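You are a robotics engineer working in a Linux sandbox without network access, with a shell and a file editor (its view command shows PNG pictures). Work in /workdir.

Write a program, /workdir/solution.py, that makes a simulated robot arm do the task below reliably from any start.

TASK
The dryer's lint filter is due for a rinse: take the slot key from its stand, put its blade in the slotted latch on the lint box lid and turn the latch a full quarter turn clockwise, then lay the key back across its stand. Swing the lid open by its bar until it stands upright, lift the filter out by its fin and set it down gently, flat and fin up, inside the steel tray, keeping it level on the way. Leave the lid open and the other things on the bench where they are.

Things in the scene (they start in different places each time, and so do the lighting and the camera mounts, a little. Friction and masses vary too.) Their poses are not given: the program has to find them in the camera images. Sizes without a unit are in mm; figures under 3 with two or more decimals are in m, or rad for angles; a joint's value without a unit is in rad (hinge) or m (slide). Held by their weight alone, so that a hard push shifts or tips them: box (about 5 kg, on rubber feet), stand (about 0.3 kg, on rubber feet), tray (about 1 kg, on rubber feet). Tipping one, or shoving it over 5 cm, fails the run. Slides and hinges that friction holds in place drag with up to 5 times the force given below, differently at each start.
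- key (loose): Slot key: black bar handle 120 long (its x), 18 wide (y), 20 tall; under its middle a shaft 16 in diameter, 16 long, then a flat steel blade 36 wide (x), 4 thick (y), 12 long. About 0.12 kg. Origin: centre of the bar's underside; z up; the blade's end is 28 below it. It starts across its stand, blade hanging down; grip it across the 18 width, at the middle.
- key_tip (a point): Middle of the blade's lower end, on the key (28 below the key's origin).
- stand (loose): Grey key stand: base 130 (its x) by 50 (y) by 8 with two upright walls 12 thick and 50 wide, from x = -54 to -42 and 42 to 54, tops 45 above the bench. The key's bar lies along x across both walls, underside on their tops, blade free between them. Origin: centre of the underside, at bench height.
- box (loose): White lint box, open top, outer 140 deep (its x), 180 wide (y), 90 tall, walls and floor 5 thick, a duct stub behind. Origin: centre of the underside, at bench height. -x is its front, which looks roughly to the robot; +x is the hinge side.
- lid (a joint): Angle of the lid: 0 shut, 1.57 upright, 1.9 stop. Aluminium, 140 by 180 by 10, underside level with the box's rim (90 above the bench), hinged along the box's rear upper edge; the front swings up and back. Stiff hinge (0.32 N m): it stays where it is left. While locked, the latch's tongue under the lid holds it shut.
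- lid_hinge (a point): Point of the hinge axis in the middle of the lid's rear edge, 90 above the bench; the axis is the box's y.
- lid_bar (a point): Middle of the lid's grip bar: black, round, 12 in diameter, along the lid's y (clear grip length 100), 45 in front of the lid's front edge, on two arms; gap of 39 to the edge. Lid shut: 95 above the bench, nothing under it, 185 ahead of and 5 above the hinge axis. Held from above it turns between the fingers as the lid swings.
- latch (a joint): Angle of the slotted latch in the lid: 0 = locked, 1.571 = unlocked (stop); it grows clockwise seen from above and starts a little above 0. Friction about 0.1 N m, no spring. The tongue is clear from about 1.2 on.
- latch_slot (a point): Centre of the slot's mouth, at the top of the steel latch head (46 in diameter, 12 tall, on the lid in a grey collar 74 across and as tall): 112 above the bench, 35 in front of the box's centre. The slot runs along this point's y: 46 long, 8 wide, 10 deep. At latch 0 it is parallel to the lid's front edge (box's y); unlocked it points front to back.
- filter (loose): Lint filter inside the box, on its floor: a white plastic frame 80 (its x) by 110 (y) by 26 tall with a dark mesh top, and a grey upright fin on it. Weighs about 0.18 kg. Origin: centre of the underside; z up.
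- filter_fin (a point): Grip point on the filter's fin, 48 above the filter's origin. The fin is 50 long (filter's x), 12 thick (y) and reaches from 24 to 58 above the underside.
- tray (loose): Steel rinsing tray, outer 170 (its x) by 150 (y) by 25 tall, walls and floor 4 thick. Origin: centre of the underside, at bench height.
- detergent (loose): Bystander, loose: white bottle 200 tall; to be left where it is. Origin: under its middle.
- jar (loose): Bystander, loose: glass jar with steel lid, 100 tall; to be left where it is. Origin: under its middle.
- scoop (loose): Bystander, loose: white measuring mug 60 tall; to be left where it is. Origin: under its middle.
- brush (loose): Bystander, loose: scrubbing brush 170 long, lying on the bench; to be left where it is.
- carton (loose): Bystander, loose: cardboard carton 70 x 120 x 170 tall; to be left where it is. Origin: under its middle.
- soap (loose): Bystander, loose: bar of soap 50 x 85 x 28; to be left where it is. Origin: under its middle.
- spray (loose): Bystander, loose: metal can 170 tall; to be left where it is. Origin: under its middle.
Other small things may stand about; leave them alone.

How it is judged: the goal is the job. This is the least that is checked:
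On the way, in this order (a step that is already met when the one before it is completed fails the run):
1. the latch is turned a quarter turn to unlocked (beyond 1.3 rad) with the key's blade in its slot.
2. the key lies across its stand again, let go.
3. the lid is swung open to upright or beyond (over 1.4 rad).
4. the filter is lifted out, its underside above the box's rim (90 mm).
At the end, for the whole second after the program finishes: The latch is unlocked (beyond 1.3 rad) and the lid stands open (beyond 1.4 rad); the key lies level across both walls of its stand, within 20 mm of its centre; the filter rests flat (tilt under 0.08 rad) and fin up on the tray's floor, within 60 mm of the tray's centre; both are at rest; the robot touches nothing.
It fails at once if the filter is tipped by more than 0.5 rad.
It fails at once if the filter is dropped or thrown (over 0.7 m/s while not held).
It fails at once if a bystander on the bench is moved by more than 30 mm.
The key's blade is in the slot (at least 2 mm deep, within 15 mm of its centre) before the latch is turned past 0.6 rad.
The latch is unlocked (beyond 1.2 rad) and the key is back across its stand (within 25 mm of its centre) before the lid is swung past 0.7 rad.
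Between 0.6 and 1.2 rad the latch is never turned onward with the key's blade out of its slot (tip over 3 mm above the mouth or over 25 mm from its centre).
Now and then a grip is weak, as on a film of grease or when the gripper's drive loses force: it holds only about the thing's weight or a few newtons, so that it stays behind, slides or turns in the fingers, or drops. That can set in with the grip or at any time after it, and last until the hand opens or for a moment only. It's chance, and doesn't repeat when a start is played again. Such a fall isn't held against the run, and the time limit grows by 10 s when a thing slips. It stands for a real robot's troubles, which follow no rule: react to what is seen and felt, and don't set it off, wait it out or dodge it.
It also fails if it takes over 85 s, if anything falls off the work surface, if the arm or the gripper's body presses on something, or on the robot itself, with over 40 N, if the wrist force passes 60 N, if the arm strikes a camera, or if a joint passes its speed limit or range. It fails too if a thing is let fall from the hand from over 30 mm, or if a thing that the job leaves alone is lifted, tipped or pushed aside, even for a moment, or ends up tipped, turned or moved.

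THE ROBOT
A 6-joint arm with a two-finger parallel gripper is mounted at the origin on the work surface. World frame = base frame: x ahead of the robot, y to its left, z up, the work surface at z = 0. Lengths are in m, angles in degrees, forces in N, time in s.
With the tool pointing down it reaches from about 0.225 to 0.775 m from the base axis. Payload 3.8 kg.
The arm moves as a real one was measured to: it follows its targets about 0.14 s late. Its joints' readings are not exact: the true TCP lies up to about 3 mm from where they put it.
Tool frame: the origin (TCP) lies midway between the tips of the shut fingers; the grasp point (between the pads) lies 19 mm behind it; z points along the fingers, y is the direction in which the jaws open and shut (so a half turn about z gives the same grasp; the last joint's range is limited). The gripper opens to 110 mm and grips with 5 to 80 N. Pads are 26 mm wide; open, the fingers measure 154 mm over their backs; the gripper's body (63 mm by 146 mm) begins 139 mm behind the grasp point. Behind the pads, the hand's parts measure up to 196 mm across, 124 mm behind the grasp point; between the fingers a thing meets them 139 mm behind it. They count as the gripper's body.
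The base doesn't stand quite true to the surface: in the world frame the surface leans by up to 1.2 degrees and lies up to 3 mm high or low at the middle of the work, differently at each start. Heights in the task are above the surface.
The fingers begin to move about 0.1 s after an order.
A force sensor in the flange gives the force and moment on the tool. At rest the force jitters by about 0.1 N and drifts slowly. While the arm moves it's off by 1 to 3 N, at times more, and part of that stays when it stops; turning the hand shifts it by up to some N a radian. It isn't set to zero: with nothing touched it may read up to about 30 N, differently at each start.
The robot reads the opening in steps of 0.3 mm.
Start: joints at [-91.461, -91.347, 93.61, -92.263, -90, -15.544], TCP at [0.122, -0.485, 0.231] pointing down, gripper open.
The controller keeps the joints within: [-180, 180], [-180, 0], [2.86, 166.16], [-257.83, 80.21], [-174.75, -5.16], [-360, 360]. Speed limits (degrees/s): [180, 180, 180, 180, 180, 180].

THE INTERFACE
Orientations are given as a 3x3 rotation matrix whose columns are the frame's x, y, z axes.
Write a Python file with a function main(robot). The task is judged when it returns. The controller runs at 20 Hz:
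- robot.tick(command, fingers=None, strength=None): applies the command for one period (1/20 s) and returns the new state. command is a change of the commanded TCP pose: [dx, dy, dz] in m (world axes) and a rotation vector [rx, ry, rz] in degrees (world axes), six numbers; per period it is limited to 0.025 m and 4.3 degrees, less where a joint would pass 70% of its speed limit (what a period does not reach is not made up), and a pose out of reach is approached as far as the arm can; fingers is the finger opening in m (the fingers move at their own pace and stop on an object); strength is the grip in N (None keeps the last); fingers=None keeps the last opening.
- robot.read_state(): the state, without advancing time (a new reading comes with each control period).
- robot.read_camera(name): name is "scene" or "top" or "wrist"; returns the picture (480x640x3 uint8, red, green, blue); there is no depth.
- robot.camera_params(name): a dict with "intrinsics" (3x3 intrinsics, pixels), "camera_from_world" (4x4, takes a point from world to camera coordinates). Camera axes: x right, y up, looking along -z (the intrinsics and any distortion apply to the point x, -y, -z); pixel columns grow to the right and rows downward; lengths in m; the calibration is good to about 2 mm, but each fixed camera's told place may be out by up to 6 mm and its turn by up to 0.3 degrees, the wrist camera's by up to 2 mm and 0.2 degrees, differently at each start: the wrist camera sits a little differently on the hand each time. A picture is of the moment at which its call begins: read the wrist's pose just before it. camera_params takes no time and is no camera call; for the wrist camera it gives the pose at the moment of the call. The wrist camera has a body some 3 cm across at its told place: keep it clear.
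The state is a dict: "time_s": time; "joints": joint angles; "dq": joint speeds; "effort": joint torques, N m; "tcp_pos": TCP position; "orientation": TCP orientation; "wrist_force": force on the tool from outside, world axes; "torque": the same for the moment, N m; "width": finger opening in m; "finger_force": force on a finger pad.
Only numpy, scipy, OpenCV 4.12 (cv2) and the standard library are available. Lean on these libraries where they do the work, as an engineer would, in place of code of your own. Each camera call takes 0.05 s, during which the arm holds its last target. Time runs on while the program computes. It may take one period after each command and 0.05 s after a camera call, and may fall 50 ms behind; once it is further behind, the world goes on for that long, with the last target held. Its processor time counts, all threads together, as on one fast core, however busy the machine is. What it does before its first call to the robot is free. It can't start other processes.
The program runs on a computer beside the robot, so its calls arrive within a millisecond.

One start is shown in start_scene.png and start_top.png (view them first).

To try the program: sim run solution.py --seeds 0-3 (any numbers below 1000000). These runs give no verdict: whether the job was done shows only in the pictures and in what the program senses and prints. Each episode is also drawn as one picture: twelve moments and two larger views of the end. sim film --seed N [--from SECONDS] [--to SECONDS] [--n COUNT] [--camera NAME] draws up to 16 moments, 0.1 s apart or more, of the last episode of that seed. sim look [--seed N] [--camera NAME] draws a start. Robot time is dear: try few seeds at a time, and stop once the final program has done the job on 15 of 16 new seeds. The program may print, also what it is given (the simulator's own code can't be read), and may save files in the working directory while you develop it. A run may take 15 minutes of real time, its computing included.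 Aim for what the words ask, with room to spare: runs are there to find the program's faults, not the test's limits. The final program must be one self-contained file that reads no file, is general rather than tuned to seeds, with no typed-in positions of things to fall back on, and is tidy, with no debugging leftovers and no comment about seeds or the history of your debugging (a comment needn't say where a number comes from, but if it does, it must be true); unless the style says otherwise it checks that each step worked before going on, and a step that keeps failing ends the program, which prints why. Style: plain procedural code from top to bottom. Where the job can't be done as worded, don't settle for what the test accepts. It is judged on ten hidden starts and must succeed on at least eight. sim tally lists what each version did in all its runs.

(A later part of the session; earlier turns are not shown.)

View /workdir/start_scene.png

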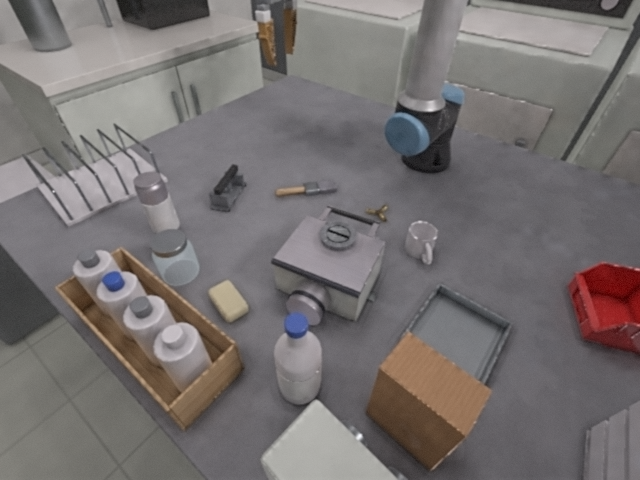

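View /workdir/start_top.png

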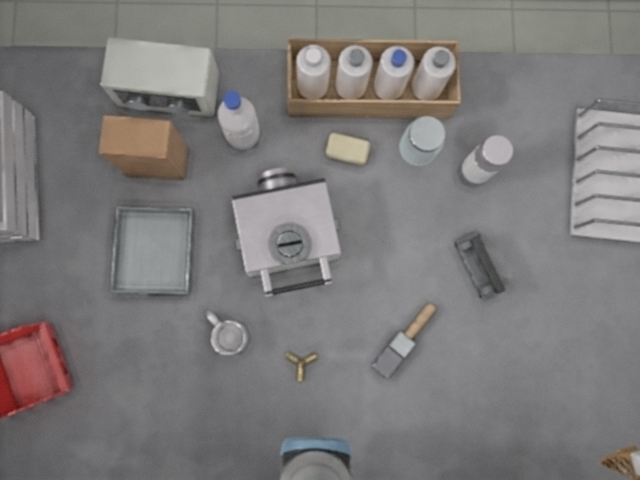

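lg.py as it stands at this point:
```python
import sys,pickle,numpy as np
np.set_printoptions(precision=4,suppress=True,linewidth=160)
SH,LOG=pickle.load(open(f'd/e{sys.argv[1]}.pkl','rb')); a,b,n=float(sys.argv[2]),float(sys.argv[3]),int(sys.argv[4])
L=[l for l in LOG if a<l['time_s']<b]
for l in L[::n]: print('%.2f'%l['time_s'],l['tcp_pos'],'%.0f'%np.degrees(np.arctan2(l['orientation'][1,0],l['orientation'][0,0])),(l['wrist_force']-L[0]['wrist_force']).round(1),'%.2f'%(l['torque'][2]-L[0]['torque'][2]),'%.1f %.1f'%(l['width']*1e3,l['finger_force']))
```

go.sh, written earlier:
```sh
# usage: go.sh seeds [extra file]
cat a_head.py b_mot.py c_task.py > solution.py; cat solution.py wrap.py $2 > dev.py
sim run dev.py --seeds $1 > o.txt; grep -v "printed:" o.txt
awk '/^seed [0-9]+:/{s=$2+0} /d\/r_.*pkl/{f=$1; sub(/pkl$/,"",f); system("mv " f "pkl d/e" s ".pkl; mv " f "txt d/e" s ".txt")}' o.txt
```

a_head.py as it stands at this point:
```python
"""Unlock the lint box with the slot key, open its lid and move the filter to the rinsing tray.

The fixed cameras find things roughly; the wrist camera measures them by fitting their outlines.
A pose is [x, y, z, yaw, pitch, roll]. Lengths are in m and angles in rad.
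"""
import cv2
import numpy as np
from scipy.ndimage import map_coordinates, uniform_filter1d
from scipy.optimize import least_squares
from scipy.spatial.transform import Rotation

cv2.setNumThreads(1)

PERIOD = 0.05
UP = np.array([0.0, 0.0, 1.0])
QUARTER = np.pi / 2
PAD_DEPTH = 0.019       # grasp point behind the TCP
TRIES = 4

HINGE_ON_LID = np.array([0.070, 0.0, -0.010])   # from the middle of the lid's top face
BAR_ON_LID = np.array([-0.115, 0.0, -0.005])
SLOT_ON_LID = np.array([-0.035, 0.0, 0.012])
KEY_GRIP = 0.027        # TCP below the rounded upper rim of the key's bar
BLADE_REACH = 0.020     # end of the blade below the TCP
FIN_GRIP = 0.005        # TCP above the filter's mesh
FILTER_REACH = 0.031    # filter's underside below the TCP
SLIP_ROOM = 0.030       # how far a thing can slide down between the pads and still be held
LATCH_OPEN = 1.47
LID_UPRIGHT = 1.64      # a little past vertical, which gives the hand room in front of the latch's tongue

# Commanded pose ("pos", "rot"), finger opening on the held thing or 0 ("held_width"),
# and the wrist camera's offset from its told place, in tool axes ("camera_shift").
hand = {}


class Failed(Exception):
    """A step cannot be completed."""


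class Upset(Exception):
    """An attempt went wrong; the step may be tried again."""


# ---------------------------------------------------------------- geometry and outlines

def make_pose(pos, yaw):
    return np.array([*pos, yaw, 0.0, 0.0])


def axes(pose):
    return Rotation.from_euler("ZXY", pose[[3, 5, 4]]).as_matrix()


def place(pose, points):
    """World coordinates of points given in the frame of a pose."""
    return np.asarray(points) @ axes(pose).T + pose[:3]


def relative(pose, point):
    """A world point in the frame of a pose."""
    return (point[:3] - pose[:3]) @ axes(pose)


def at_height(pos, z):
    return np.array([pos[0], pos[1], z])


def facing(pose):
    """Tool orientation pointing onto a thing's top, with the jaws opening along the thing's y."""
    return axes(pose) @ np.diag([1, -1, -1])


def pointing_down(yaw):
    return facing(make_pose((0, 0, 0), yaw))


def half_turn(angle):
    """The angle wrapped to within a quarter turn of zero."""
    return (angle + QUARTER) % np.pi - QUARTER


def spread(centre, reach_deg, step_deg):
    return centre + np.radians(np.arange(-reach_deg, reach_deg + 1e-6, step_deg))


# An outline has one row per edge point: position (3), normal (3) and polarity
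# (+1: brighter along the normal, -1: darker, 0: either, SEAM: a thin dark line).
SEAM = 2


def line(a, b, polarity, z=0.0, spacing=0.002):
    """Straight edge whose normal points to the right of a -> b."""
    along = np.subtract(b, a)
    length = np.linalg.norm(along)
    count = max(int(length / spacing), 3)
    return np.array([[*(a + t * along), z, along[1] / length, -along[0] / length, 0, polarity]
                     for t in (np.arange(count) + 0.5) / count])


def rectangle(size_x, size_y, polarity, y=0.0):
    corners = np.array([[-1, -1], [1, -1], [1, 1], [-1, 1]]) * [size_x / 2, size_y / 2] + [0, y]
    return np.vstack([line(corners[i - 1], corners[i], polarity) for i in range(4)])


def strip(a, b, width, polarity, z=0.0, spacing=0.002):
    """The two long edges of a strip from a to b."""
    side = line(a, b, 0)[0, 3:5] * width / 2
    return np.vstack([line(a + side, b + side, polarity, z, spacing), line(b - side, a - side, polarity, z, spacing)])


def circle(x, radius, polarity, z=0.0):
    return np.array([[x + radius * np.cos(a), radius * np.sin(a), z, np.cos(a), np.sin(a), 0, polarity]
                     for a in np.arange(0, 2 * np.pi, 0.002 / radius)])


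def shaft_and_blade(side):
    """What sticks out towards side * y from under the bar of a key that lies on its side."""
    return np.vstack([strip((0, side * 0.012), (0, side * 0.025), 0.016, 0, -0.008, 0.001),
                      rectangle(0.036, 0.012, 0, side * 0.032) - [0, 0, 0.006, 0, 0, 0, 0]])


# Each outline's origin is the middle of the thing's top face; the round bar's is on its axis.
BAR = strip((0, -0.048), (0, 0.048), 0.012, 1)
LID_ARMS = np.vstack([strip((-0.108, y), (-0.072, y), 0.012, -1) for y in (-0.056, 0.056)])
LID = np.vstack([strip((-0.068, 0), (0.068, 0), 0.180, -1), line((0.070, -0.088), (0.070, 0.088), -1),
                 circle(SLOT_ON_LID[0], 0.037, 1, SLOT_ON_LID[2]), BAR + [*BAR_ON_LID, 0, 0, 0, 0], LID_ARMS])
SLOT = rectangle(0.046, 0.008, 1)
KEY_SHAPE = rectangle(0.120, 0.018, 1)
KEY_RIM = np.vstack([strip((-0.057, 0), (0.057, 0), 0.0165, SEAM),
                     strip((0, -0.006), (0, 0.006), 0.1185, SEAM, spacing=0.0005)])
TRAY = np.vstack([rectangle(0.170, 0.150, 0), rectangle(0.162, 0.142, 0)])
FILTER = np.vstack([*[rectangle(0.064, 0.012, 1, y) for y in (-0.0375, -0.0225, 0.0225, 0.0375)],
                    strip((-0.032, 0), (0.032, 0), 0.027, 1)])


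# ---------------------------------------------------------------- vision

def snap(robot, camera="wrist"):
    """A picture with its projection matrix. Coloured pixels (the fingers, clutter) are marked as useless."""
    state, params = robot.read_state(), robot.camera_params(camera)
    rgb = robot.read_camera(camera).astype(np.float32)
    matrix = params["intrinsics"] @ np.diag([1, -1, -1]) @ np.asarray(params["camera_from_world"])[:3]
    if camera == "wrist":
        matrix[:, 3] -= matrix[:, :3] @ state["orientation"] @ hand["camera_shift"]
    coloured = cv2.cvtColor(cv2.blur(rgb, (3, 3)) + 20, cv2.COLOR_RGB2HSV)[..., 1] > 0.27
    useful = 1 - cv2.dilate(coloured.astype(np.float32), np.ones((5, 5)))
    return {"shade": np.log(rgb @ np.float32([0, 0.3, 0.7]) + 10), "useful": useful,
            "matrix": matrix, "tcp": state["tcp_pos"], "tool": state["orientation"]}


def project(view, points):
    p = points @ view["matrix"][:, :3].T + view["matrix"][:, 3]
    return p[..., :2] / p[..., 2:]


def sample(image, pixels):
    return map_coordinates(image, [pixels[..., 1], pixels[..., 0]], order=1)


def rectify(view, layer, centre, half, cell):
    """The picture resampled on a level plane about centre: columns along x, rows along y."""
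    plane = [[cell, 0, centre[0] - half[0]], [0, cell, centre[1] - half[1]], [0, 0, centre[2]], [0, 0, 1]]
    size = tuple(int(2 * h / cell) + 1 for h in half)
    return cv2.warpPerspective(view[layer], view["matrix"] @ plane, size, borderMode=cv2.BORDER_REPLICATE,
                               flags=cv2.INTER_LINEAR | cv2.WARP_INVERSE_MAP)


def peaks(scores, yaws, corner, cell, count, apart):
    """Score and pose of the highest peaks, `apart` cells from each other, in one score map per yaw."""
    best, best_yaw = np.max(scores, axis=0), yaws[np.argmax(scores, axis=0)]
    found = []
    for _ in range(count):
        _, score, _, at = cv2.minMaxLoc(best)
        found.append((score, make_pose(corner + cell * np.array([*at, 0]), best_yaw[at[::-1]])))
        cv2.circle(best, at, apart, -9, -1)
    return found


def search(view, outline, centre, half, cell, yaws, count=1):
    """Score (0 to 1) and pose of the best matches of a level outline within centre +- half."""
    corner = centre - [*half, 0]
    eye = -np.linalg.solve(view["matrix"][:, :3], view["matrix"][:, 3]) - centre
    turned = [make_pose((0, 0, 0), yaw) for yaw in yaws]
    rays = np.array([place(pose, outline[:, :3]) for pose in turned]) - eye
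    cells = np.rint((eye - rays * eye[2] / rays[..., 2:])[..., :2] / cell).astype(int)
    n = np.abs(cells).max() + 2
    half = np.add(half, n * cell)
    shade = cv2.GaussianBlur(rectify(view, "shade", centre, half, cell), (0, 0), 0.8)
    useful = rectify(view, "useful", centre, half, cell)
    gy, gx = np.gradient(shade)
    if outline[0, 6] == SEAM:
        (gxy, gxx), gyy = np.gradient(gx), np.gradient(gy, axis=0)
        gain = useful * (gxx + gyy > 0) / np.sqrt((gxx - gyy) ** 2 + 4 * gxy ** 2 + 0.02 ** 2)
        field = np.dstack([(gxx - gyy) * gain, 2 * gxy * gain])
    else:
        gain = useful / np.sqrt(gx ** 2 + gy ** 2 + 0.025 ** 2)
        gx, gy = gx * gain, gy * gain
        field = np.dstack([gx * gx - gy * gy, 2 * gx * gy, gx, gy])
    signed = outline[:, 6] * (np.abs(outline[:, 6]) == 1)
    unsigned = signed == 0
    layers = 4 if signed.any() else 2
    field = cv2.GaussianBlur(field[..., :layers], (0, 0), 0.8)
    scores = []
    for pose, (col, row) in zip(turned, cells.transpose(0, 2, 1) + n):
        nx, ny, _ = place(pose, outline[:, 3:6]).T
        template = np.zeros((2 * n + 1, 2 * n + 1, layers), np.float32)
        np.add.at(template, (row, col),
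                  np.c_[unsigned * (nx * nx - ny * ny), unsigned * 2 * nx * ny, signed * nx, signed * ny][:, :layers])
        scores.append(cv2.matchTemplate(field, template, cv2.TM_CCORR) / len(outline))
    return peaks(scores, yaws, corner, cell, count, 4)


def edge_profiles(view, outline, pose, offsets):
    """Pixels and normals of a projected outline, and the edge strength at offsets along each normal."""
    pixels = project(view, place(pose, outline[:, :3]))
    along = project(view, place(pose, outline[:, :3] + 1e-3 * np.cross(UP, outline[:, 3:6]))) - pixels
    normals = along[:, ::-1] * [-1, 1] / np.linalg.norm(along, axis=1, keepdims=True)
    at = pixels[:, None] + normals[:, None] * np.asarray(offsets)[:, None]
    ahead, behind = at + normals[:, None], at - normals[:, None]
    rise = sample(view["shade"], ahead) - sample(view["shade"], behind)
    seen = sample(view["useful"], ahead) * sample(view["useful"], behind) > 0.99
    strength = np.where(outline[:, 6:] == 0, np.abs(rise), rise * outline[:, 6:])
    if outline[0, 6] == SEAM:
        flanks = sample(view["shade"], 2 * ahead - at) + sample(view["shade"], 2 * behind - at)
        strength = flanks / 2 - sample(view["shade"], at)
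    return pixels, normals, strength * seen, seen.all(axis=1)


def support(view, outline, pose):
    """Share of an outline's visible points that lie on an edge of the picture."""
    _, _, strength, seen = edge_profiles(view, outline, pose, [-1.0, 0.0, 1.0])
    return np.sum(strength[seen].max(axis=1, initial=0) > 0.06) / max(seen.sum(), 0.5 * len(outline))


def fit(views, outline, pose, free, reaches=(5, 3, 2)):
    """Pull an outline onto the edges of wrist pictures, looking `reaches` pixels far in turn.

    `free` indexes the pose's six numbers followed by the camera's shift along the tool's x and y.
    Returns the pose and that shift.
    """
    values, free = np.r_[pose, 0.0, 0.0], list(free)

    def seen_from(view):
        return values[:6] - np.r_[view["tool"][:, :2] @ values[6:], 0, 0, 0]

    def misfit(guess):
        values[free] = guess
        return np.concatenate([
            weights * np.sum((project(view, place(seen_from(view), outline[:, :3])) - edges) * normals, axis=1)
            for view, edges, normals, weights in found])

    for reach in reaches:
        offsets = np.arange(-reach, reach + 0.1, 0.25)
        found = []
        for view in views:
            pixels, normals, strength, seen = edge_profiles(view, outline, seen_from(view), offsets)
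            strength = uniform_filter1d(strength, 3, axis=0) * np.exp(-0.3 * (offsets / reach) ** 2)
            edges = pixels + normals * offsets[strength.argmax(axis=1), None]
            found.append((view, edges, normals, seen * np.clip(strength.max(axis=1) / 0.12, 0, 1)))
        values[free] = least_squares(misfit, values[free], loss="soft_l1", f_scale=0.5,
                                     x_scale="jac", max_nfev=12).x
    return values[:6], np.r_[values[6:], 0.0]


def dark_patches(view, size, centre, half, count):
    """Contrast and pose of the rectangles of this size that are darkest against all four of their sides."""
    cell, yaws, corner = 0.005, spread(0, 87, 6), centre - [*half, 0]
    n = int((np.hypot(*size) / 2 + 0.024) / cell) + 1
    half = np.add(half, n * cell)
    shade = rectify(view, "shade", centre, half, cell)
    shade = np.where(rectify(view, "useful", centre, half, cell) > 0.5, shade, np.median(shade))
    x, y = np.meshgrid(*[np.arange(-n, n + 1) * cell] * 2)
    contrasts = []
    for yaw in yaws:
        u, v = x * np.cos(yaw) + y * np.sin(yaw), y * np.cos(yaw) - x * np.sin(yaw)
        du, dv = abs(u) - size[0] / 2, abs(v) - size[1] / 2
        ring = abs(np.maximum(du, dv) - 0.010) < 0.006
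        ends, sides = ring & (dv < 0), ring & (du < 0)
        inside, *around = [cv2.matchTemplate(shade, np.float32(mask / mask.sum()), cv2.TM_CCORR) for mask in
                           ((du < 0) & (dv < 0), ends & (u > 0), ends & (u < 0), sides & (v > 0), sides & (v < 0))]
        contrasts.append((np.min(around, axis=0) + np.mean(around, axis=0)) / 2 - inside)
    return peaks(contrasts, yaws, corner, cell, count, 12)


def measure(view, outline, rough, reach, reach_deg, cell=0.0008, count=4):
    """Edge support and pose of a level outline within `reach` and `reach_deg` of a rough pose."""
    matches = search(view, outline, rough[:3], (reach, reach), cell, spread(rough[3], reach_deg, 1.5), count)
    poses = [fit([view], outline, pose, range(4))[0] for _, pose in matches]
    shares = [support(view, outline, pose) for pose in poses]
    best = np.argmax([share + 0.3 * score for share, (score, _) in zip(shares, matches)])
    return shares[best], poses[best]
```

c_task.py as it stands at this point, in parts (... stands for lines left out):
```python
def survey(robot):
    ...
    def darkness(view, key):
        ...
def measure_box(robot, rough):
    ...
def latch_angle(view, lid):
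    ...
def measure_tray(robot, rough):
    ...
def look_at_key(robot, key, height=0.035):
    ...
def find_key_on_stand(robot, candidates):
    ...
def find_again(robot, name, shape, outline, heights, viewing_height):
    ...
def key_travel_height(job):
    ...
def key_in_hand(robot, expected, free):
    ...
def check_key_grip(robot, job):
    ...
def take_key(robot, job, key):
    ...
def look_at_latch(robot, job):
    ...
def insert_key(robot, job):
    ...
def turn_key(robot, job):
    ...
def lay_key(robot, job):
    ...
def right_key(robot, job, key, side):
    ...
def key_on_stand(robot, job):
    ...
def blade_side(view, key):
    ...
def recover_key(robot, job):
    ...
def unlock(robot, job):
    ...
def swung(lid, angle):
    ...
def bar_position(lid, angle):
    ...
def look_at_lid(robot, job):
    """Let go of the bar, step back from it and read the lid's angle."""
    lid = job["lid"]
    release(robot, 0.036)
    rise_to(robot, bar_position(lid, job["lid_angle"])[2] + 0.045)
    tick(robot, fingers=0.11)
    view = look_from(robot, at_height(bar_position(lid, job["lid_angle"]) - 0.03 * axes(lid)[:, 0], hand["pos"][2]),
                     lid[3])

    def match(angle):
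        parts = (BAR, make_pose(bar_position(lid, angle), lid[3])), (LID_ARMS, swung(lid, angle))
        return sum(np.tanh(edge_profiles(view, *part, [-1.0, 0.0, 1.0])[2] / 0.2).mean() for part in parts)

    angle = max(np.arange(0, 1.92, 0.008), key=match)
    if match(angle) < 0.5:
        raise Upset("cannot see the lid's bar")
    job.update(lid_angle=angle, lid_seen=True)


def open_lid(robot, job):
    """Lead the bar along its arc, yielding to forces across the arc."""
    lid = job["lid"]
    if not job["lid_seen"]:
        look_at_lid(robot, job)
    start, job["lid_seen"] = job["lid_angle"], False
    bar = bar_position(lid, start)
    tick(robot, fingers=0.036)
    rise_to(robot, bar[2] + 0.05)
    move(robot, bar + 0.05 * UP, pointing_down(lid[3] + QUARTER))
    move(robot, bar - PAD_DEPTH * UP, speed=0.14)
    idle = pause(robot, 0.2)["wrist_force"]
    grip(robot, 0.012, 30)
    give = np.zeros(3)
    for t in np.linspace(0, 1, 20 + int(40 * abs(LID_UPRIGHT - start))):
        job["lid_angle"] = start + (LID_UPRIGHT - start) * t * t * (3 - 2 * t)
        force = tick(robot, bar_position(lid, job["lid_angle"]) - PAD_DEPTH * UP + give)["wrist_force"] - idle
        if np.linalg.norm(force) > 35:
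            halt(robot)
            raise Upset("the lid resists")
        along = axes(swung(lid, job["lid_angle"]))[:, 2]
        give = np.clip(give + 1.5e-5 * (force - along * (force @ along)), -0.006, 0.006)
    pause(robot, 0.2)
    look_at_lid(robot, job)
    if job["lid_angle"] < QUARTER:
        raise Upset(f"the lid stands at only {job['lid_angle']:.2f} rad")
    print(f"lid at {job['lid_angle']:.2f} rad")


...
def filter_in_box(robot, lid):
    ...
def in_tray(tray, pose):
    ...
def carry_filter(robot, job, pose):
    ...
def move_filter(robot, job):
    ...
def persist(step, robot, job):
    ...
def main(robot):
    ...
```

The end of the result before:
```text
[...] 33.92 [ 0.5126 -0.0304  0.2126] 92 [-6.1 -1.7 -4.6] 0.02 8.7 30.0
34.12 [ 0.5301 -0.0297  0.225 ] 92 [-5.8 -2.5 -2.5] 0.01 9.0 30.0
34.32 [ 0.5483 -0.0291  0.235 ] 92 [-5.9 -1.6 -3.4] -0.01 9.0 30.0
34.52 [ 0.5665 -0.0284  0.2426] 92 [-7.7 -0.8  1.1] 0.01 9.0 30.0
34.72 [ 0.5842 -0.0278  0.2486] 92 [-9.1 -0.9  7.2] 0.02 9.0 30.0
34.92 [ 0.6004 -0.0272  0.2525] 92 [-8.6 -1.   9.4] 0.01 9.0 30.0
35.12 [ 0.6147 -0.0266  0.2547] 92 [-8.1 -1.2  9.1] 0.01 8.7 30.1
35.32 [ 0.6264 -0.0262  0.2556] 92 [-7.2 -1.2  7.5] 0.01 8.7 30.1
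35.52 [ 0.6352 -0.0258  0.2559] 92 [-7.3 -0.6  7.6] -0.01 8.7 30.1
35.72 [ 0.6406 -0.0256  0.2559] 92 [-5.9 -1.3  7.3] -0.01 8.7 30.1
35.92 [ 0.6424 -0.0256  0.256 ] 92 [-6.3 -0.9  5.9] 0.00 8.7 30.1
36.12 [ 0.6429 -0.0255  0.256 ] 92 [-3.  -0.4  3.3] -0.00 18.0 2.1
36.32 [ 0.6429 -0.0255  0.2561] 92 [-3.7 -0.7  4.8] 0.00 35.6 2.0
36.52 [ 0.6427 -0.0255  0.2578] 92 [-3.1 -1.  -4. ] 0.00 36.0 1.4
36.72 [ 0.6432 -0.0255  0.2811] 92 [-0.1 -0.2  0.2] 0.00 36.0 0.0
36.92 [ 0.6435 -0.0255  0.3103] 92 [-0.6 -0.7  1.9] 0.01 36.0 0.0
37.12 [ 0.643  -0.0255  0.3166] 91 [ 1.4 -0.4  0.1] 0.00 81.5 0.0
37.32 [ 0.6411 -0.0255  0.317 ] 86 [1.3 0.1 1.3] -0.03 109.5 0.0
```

```bash
cd /workdir; python3 lg.py 3 35.9 37.0 1; echo; python3 lg.py 3 42 44.8 2; sim film --seed 3 --from 35.8 --to 37 --n 9 --camera wrist
```

```text
35.92 [ 0.6424 -0.0256  0.256 ] 92 [0. 0. 0.] 0.00 8.7 30.1
35.97 [ 0.6425 -0.0256  0.256 ] 92 [-0.4 -0.3 -0.5] -0.00 8.7 30.1
36.02 [ 0.6426 -0.0256  0.256 ] 92 [-0.2 -0.2 -0.3] -0.00 8.7 30.1
36.07 [ 0.6426 -0.0256  0.256 ] 92 [ 0.  -0.1 -0.3] -0.00 8.7 30.1
36.12 [ 0.6429 -0.0255  0.256 ] 92 [ 3.3  0.5 -2.6] -0.01 18.0 2.1
36.17 [ 0.6427 -0.0255  0.2559] 92 [ 0.1  0.2 -1.4] 0.01 29.5 2.9
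36.22 [ 0.6427 -0.0255  0.256 ] 92 [ 0.2  0.1 -0.5] 0.01 33.7 2.9
36.27 [ 0.6428 -0.0255  0.2561] 92 [0.7 0.1 0.4] 0.02 35.3 2.9
36.32 [ 0.6429 -0.0255  0.2561] 92 [ 2.5  0.1 -1.1] 0.00 35.6 2.0
36.37 [ 0.6429 -0.0255  0.2561] 92 [ 2.2  0.3 -0.9] -0.00 36.0 1.9
36.42 [ 0.6429 -0.0255  0.2561] 92 [ 2.4  0.3 -1.3] 0.00 36.0 1.8
36.47 [ 0.6429 -0.0255  0.2564] 92 [ 2.4 -0.4 -3.7] 0.01 36.0 1.7
36.52 [ 0.6427 -0.0255  0.2578] 92 [ 3.2 -0.1 -9.9] -0.00 36.0 1.4
36.57 [ 0.6426 -0.0254  0.2608] 92 [ 3.4  0.4 -9.3] 0.00 36.0 1.3
36.62 [ 0.6427 -0.0254  0.266 ] 92 [ 2.2  0.9 -8.7] -0.01 36.0 1.3
36.67 [ 0.6428 -0.0254  0.2729] 92 [ 3.3  0.6 -8.9] -0.00 36.0 1.2
36.72 [ 0.6432 -0.0255  0.2811] 92 [ 6.2  0.6 -5.7] -0.00 36.0 0.0
36.77 [ 0.6434 -0.0255  0.2897] 92 [ 6.4  0.1 -5.4] -0.00 36.0 0.0
36.82 [ 0.6435 -0.0255  0.2978] 92 [ 6.3  0.4 -4.7] -0.00 36.0 0.0
36.87 [ 0.6435 -0.0255  0.3049] 92 [ 5.3  0.7 -4.5] -0.01 36.0 0.0
36.92 [ 0.6435 -0.0255  0.3103] 92 [ 5.7  0.1 -4. ] 0.01 36.0 0.0
36.97 [ 0.6435 -0.0255  0.3137] 92 [ 7.   0.5 -4.2] -0.02 36.0 0.0

42.02 [ 0.6303 -0.0249  0.2537] 92 [0. 0. 0.] 0.00 36.0 0.0
42.12 [ 0.6303 -0.0249  0.2536] 92 [ 0.5 -0.1  0.1] -0.02 27.0 0.0
42.22 [ 0.63   -0.0249  0.2536] 92 [-2.8 -0.3  0.1] -0.01 8.7 30.0
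42.32 [ 0.63   -0.0249  0.2536] 92 [-2.6 -0.2 -0.1] -0.03 8.7 30.0
42.42 [ 0.63   -0.0249  0.2536] 92 [-2.4 -0.4  0.3] -0.02 8.7 30.0
42.52 [ 0.63   -0.0249  0.2536] 92 [-2.8 -0.5  0.2] -0.02 8.7 30.0
42.62 [ 0.6301 -0.0249  0.2536] 92 [-2.8 -0.3  0.3] -0.03 8.7 30.0
42.72 [ 0.6302 -0.0249  0.2535] 92 [-5.4 -0.3  0.5] -0.03 8.7 30.0
42.82 [ 0.6308 -0.0249  0.2535] 92 [-5.1 -0.3  0.2] -0.03 8.7 30.0
42.92 [ 0.632  -0.0248  0.2535] 92 [-5.7 -0.1 -0.5] -0.02 8.7 30.0
43.02 [ 0.6335 -0.0248  0.2535] 92 [-6. -0.  0.] -0.02 8.7 30.0
43.12 [ 0.6353 -0.0247  0.2534] 92 [-5.7  0.1  0.6] -0.02 8.7 30.0
43.22 [ 0.6371 -0.0246  0.2534] 92 [-5.7  0.   1.6] -0.02 8.7 30.0
43.32 [ 0.6389 -0.0246  0.2533] 92 [-6.4  0.5  1.2] -0.02 8.7 30.0
43.42 [ 0.6405 -0.0245  0.2532] 92 [-6.4 -0.4 -0. ] -0.03 8.7 30.0
43.52 [ 0.6417 -0.0244  0.2531] 92 [-6.2  0.1  0.6] -0.01 8.7 30.0
43.62 [ 0.6426 -0.0244  0.2531] 92 [-5.8 -0.2  0.7] -0.02 8.7 30.0
43.72 [ 0.6429 -0.0244  0.2531] 92 [-6.5 -0.1  0.5] -0.02 8.7 30.0
43.82 [ 0.6429 -0.0244  0.2531] 92 [-6.2 -0.1  0.4] -0.03 8.7 30.0
43.92 [ 0.6433 -0.0244  0.2532] 92 [-0.2  0.7 -0.8] -0.02 18.0 0.0
44.02 [ 0.6436 -0.0243  0.2532] 92 [-0.1  0.5 -0.6] -0.00 33.7 0.0
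44.12 [ 0.6436 -0.0243  0.2532] 92 [-0.2  0.3 -0.8] -0.01 35.6 0.0
44.22 [ 0.6436 -0.0243  0.2532] 92 [-0.2  0.4 -0.9] -0.02 36.0 0.0
44.32 [ 0.6435 -0.0243  0.2549] 92 [ 0.4  0.3 -1.8] -0.01 36.0 0.0
44.42 [ 0.6435 -0.0243  0.2626] 92 [ 0.5  0.4 -2.4] -0.04 36.0 0.0
44.52 [ 0.6436 -0.0243  0.2762] 92 [-0.3  1.1 -2.6] -0.02 36.0 0.0
44.62 [ 0.6438 -0.0244  0.2922] 92 [ 0.5  0.8 -0.9] -0.02 36.0 0.0
44.72 [ 0.6439 -0.0244  0.3062] 92 [0.2 0.2 0.1] -0.00 36.0 0.0
picture: /workdir/pics/part_0_3.png
```

View /workdir/pics/part_0_3.png

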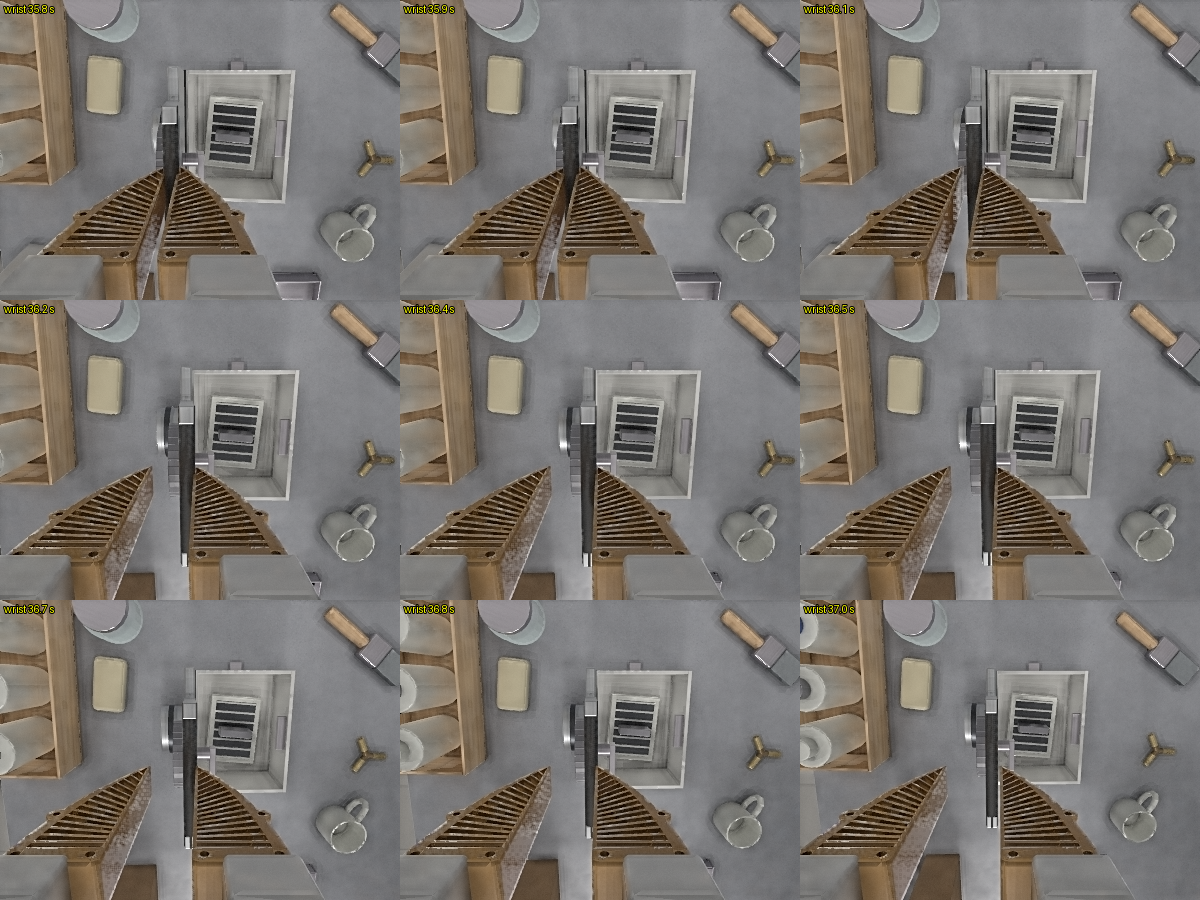

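```bash
cd /workdir; sed -i 's/^LID_UPRIGHT = 1.64 /LID_UPRIGHT = 1.66 /' a_head.py; sed -i 's/    release(robot, 0.036)/    release(robot, 0.024)/; s/if job\["lid_angle"\] < QUARTER:/if job["lid_angle"] < QUARTER - 0.03:/' c_task.py; time bash go.sh 4-11 | grep -v drawn
```

```text
seed 4: ran (57.93 s, 1.93 s of it while the program computed)
  peaks (forces smoothed over 0.04 s; joint_speed as a share of its limit): {'wrist_N': 13.3, 'joint_speed': 0.43}
    latch at 1.57 rad, key back on its stand
    lid at 1.65 rad
    filter in the tray, 1 mm from its centre
    d/r_103831.pkl
seed 5: ran (61.38 s, 3.27 s of it while the program computed)
  peaks (forces smoothed over 0.04 s; joint_speed as a share of its limit): {'wrist_N': 12.03, 'joint_speed': 0.43}
    latch at 1.57 rad, key back on its stand
    lid at 1.66 rad
    move_filter, at 55.7 s: the filter is not lying flat in the tray
    filter in the tray, 1 mm from its centre
    d/r_17080.pkl
seed 6: ran (58.33 s, 1.93 s of it while the program computed)
  peaks (forces smoothed over 0.04 s; joint_speed as a share of its limit): {'wrist_N': 11.7, 'joint_speed': 0.59}
    latch at 1.57 rad, key back on its stand
    lid at 1.66 rad
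    filter in the tray, 1 mm from its centre
    d/r_41644.pkl
seed 7: ran (57.81 s, 1.96 s of it while the program computed)
  peaks (forces smoothed over 0.04 s; joint_speed as a share of its limit): {'wrist_N': 13.02, 'joint_speed': 0.43}
    latch at 1.58 rad, key back on its stand
    lid at 1.65 rad
    filter in the tray, 0 mm from its centre
    d/r_24066.pkl
seed 8: ran (58.94 s, 1.84 s of it while the program computed)
  peaks (forces smoothed over 0.04 s; joint_speed as a share of its limit): {'wrist_N': 12.06, 'joint_speed': 0.57}
    latch at 1.58 rad, key back on its stand
    lid at 1.62 rad
    filter in the tray, 1 mm from its centre
    d/r_2920.pkl
seed 9: ran (57.93 s, 1.88 s of it while the program computed)
  peaks (forces smoothed over 0.04 s; joint_speed as a share of its limit): {'wrist_N': 11.98, 'joint_speed': 0.61}
    latch at 1.57 rad, key back on its stand
    lid at 1.62 rad
    filter in the tray, 1 mm from its centre
    d/r_43238.pkl
seed 10: ran (56.69 s, 1.84 s of it while the program computed)
  peaks (forces smoothed over 0.04 s; joint_speed as a share of its limit): {'wrist_N': 14.3, 'joint_speed': 0.43}
    latch at 1.58 rad, key back on its stand
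    lid at 1.65 rad
    filter in the tray, 0 mm from its centre
    d/r_30572.pkl
seed 11: ran (57.89 s, 1.89 s of it while the program computed)
  peaks (forces smoothed over 0.04 s; joint_speed as a share of its limit): {'wrist_N': 12.66, 'joint_speed': 0.59}
    latch at 1.59 rad, key back on its stand
    lid at 1.62 rad
    filter in the tray, 1 mm from its centre
    d/r_66515.pkl
8 run

real	1m37.549s
user	0m0.059s
sys	0m0.022s
```

```bash
cd /workdir; tail -12 d/e5.txt; grep -h "in_tray" d/e{4,6,7,8,9,10,11}.txt | awk 'NR%2==0'; for s in 4 5 6 7 8 9 10 11; do grep -E "measure_box|find_key|measure_tray|lower_" d/e$s.txt | cut -c1-90 | tr '\n' ' '; echo; done
python3 - <<'E'
import pickle,numpy as np,cv2
for s in range(2,12):
    SH,L=pickle.load(open(f'd/e{s}.pkl','rb')); st=None; out=[]
    for l in L:
        if 'fingers' in l['k']: st=(l['time_s'],l['k'].get('strength')) if l['k']['fingers']==0 else None
        if st and l['time_s']>st[0]+.45 and l['finger_force']<.8*st[1]: out.append((round(l['time_s'],2),round(l['finger_force'],1)))
    print(s,out[:3],len(out))
SH,L=pickle.load(open('d/e5.pkl','rb')); cv2.imwrite('m.png',np.hstack([s[1][...,::-1] for s in SH[-4:-1]]))
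E
```

View /workdir/m.png

```text
27.1 blade_side 0
41.2 measure ((0.9500831946755408), ([ 0.4802,  0.3436,  0.0219, -0.2793,  0.    ,  0.    ]))
41.3 measure ((0.8632619439868204), ([0.4743, 0.3374, 0.0247, 1.2989, 0.    , 0.    ]))
41.3 measure_tray [ 0.4808  0.3433  0.0208 -0.2775  0.      0.    ]
44.9 measure ((1.0), ([ 0.6027, -0.0146,  0.0306,  0.0025,  0.    ,  0.    ]))
44.9 filter_in_box [ 0.6036 -0.0146  0.0269  0.003   0.      0.    ]
in_tray [ 0.2161 -0.3106  0.0061] [0.003 0.    0.   ]
53.8 lower_until_contact 0.037416643071802674
55.7 measure ((1.0), ([ 0.4808,  0.3439,  0.036 , -0.2805,  0.    ,  0.    ]))
in_tray [-0.0002  0.0005  0.0154] [-0.279   0.0047  0.0238]
60.0 find_again [ 0.4821  0.3431  0.0337 -0.279   0.0085  0.0292]
in_tray [0.0012 0.0002 0.013 ] [-0.279   0.0085  0.0292]
in_tray [-0.0009 -0.0005  0.0084] [-0.0139  0.0021 -0.0106]
in_tray [-0.0012 -0.0006  0.008 ] [ 0.245   0.0145 -0.0006]
in_tray [-0.0002  0.0001  0.0067] [-0.1538 -0.0097  0.0146]
in_tray [-0.0007 -0.0009  0.0074] [-0.1718 -0.0101 -0.0121]
in_tray [-0.0007 -0.0007  0.0082] [-0.3042  0.0087 -0.0104]
in_tray [-0.0003 -0.0001  0.0084] [-0.1112 -0.0179  0.0068]
in_tray [-0.0012 -0.0008  0.0075] [ 0.0088 -0.009  -0.0054]
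6.2 measure_box (([ 0.6055,  0.0003,  0.0995, -0.1828,  0.0121, -0.0106]), (0.230637302392 9.3 find_key_on_stand [ 0.5355 -0.3254  0.0635 -0.3414  0.      0.    ] 16.8 lower_until_contact 0.11957151774084523 25.6 lower_until_contact 0.0364053049233638 41.9 measure_tray [ 0.5119  0.3222  0.0244 -0.0154  0.      0.    ] 54.7 lower_until_contact 0.03425366367902391 
6.2 measure_box (([ 0.6041, -0.0133,  0.0959,  0.0241, -0.0081,  0.0083]), (0.183986301257 9.2 find_key_on_stand [ 0.4989 -0.3479  0.0543  0.2523  0.      0.    ] 16.4 lower_until_contact 0.1176589580117941 25.3 lower_until_contact 0.027167049595498392 41.3 measure_tray [ 0.4808  0.3433  0.0208 -0.2775  0.      0.    ] 53.8 lower_until_contact 0.037416643071802674 
6.2 measure_box (([ 0.5854, -0.0172,  0.1016, -0.0535,  0.0184, -0.0034]), (0.032488049608 9.1 find_key_on_stand [ 0.5463  0.3402  0.0649 -0.2494  0.      0.    ] 16.9 lower_until_contact 0.12154746096140098 26.0 lower_until_contact 0.037790918758994096 42.3 measure_tray [ 0.5154 -0.3556  0.0269  0.2454  0.      0.    ] 55.1 lower_until_contact 0.036567193070037085 
6.3 measure_box (([ 0.5874,  0.0371,  0.1009, -0.117 , -0.0049,  0.014 ]), (0.044099500778 9.5 find_key_on_stand [ 0.5237 -0.335   0.0572  0.4434  0.      0.    ] 16.9 lower_until_contact 0.12129936240643559 26.0 lower_until_contact 0.03008349460346283 41.9 measure_tray [ 0.4869  0.352   0.0313 -0.1552  0.      0.    ] 54.6 lower_until_contact 0.04037325108939996 
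6.2 measure_box (([ 0.5741,  0.0477,  0.0985,  0.1259,  0.0092, -0.0073]), (0.038024191877 9.0 find_key_on_stand [ 0.5303  0.3271  0.0587 -0.1763  0.      0.    ] 16.9 lower_until_contact 0.11698227464973747 25.9 lower_until_contact 0.03162844984343549 42.6 measure_tray [ 0.4694 -0.3339  0.0255 -0.1714  0.      0.    ] 55.7 lower_until_contact 0.03513654414923094 
6.2 measure_box (([ 0.6014, -0.0219,  0.0973,  0.1238,  0.0134, -0.0159]), (0.194492259945 9.5 find_key_on_stand [0.52   0.3608 0.058  0.489  0.     0.    ] 17.0 lower_until_contact 0.11785702544212004 25.9 lower_until_contact 0.030851370887005323 42.0 measure_tray [ 0.4624 -0.336   0.0274 -0.3046  0.      0.    ] 54.8 lower_until_contact 0.03708056847083234 
6.1 measure_box (([ 0.6061, -0.031 ,  0.0979, -0.1515,  0.0167,  0.0003]), (0.216174079389 9.0 find_key_on_stand [ 0.4962 -0.3011  0.0592  0.3805  0.      0.    ] 16.3 lower_until_contact 0.11797748508293177 25.1 lower_until_contact 0.03207010432434927 40.7 measure_tray [ 0.5043  0.3075  0.0269 -0.1123  0.      0.    ] 53.5 lower_until_contact 0.03731087633841963 
6.1 measure_box (([ 0.5627, -0.0005,  0.0946, -0.2055, -0.0076, -0.0097]), (0.052634585685 9.1 find_key_on_stand [ 0.4703  0.3537  0.0546 -0.4249  0.      0.    ] 16.7 lower_until_contact 0.11545120430467448 25.8 lower_until_contact 0.027522274883620523 41.9 measure_tray [ 0.5366 -0.3248  0.0224  0.008   0.      0.    ] 54.7 lower_until_contact 0.03205013028113332 
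2 [] 0
3 [] 0
4 [] 0
5 [] 0
6 [] 0
7 [] 0
8 [] 0
9 [] 0
10 [] 0
11 [] 0
```

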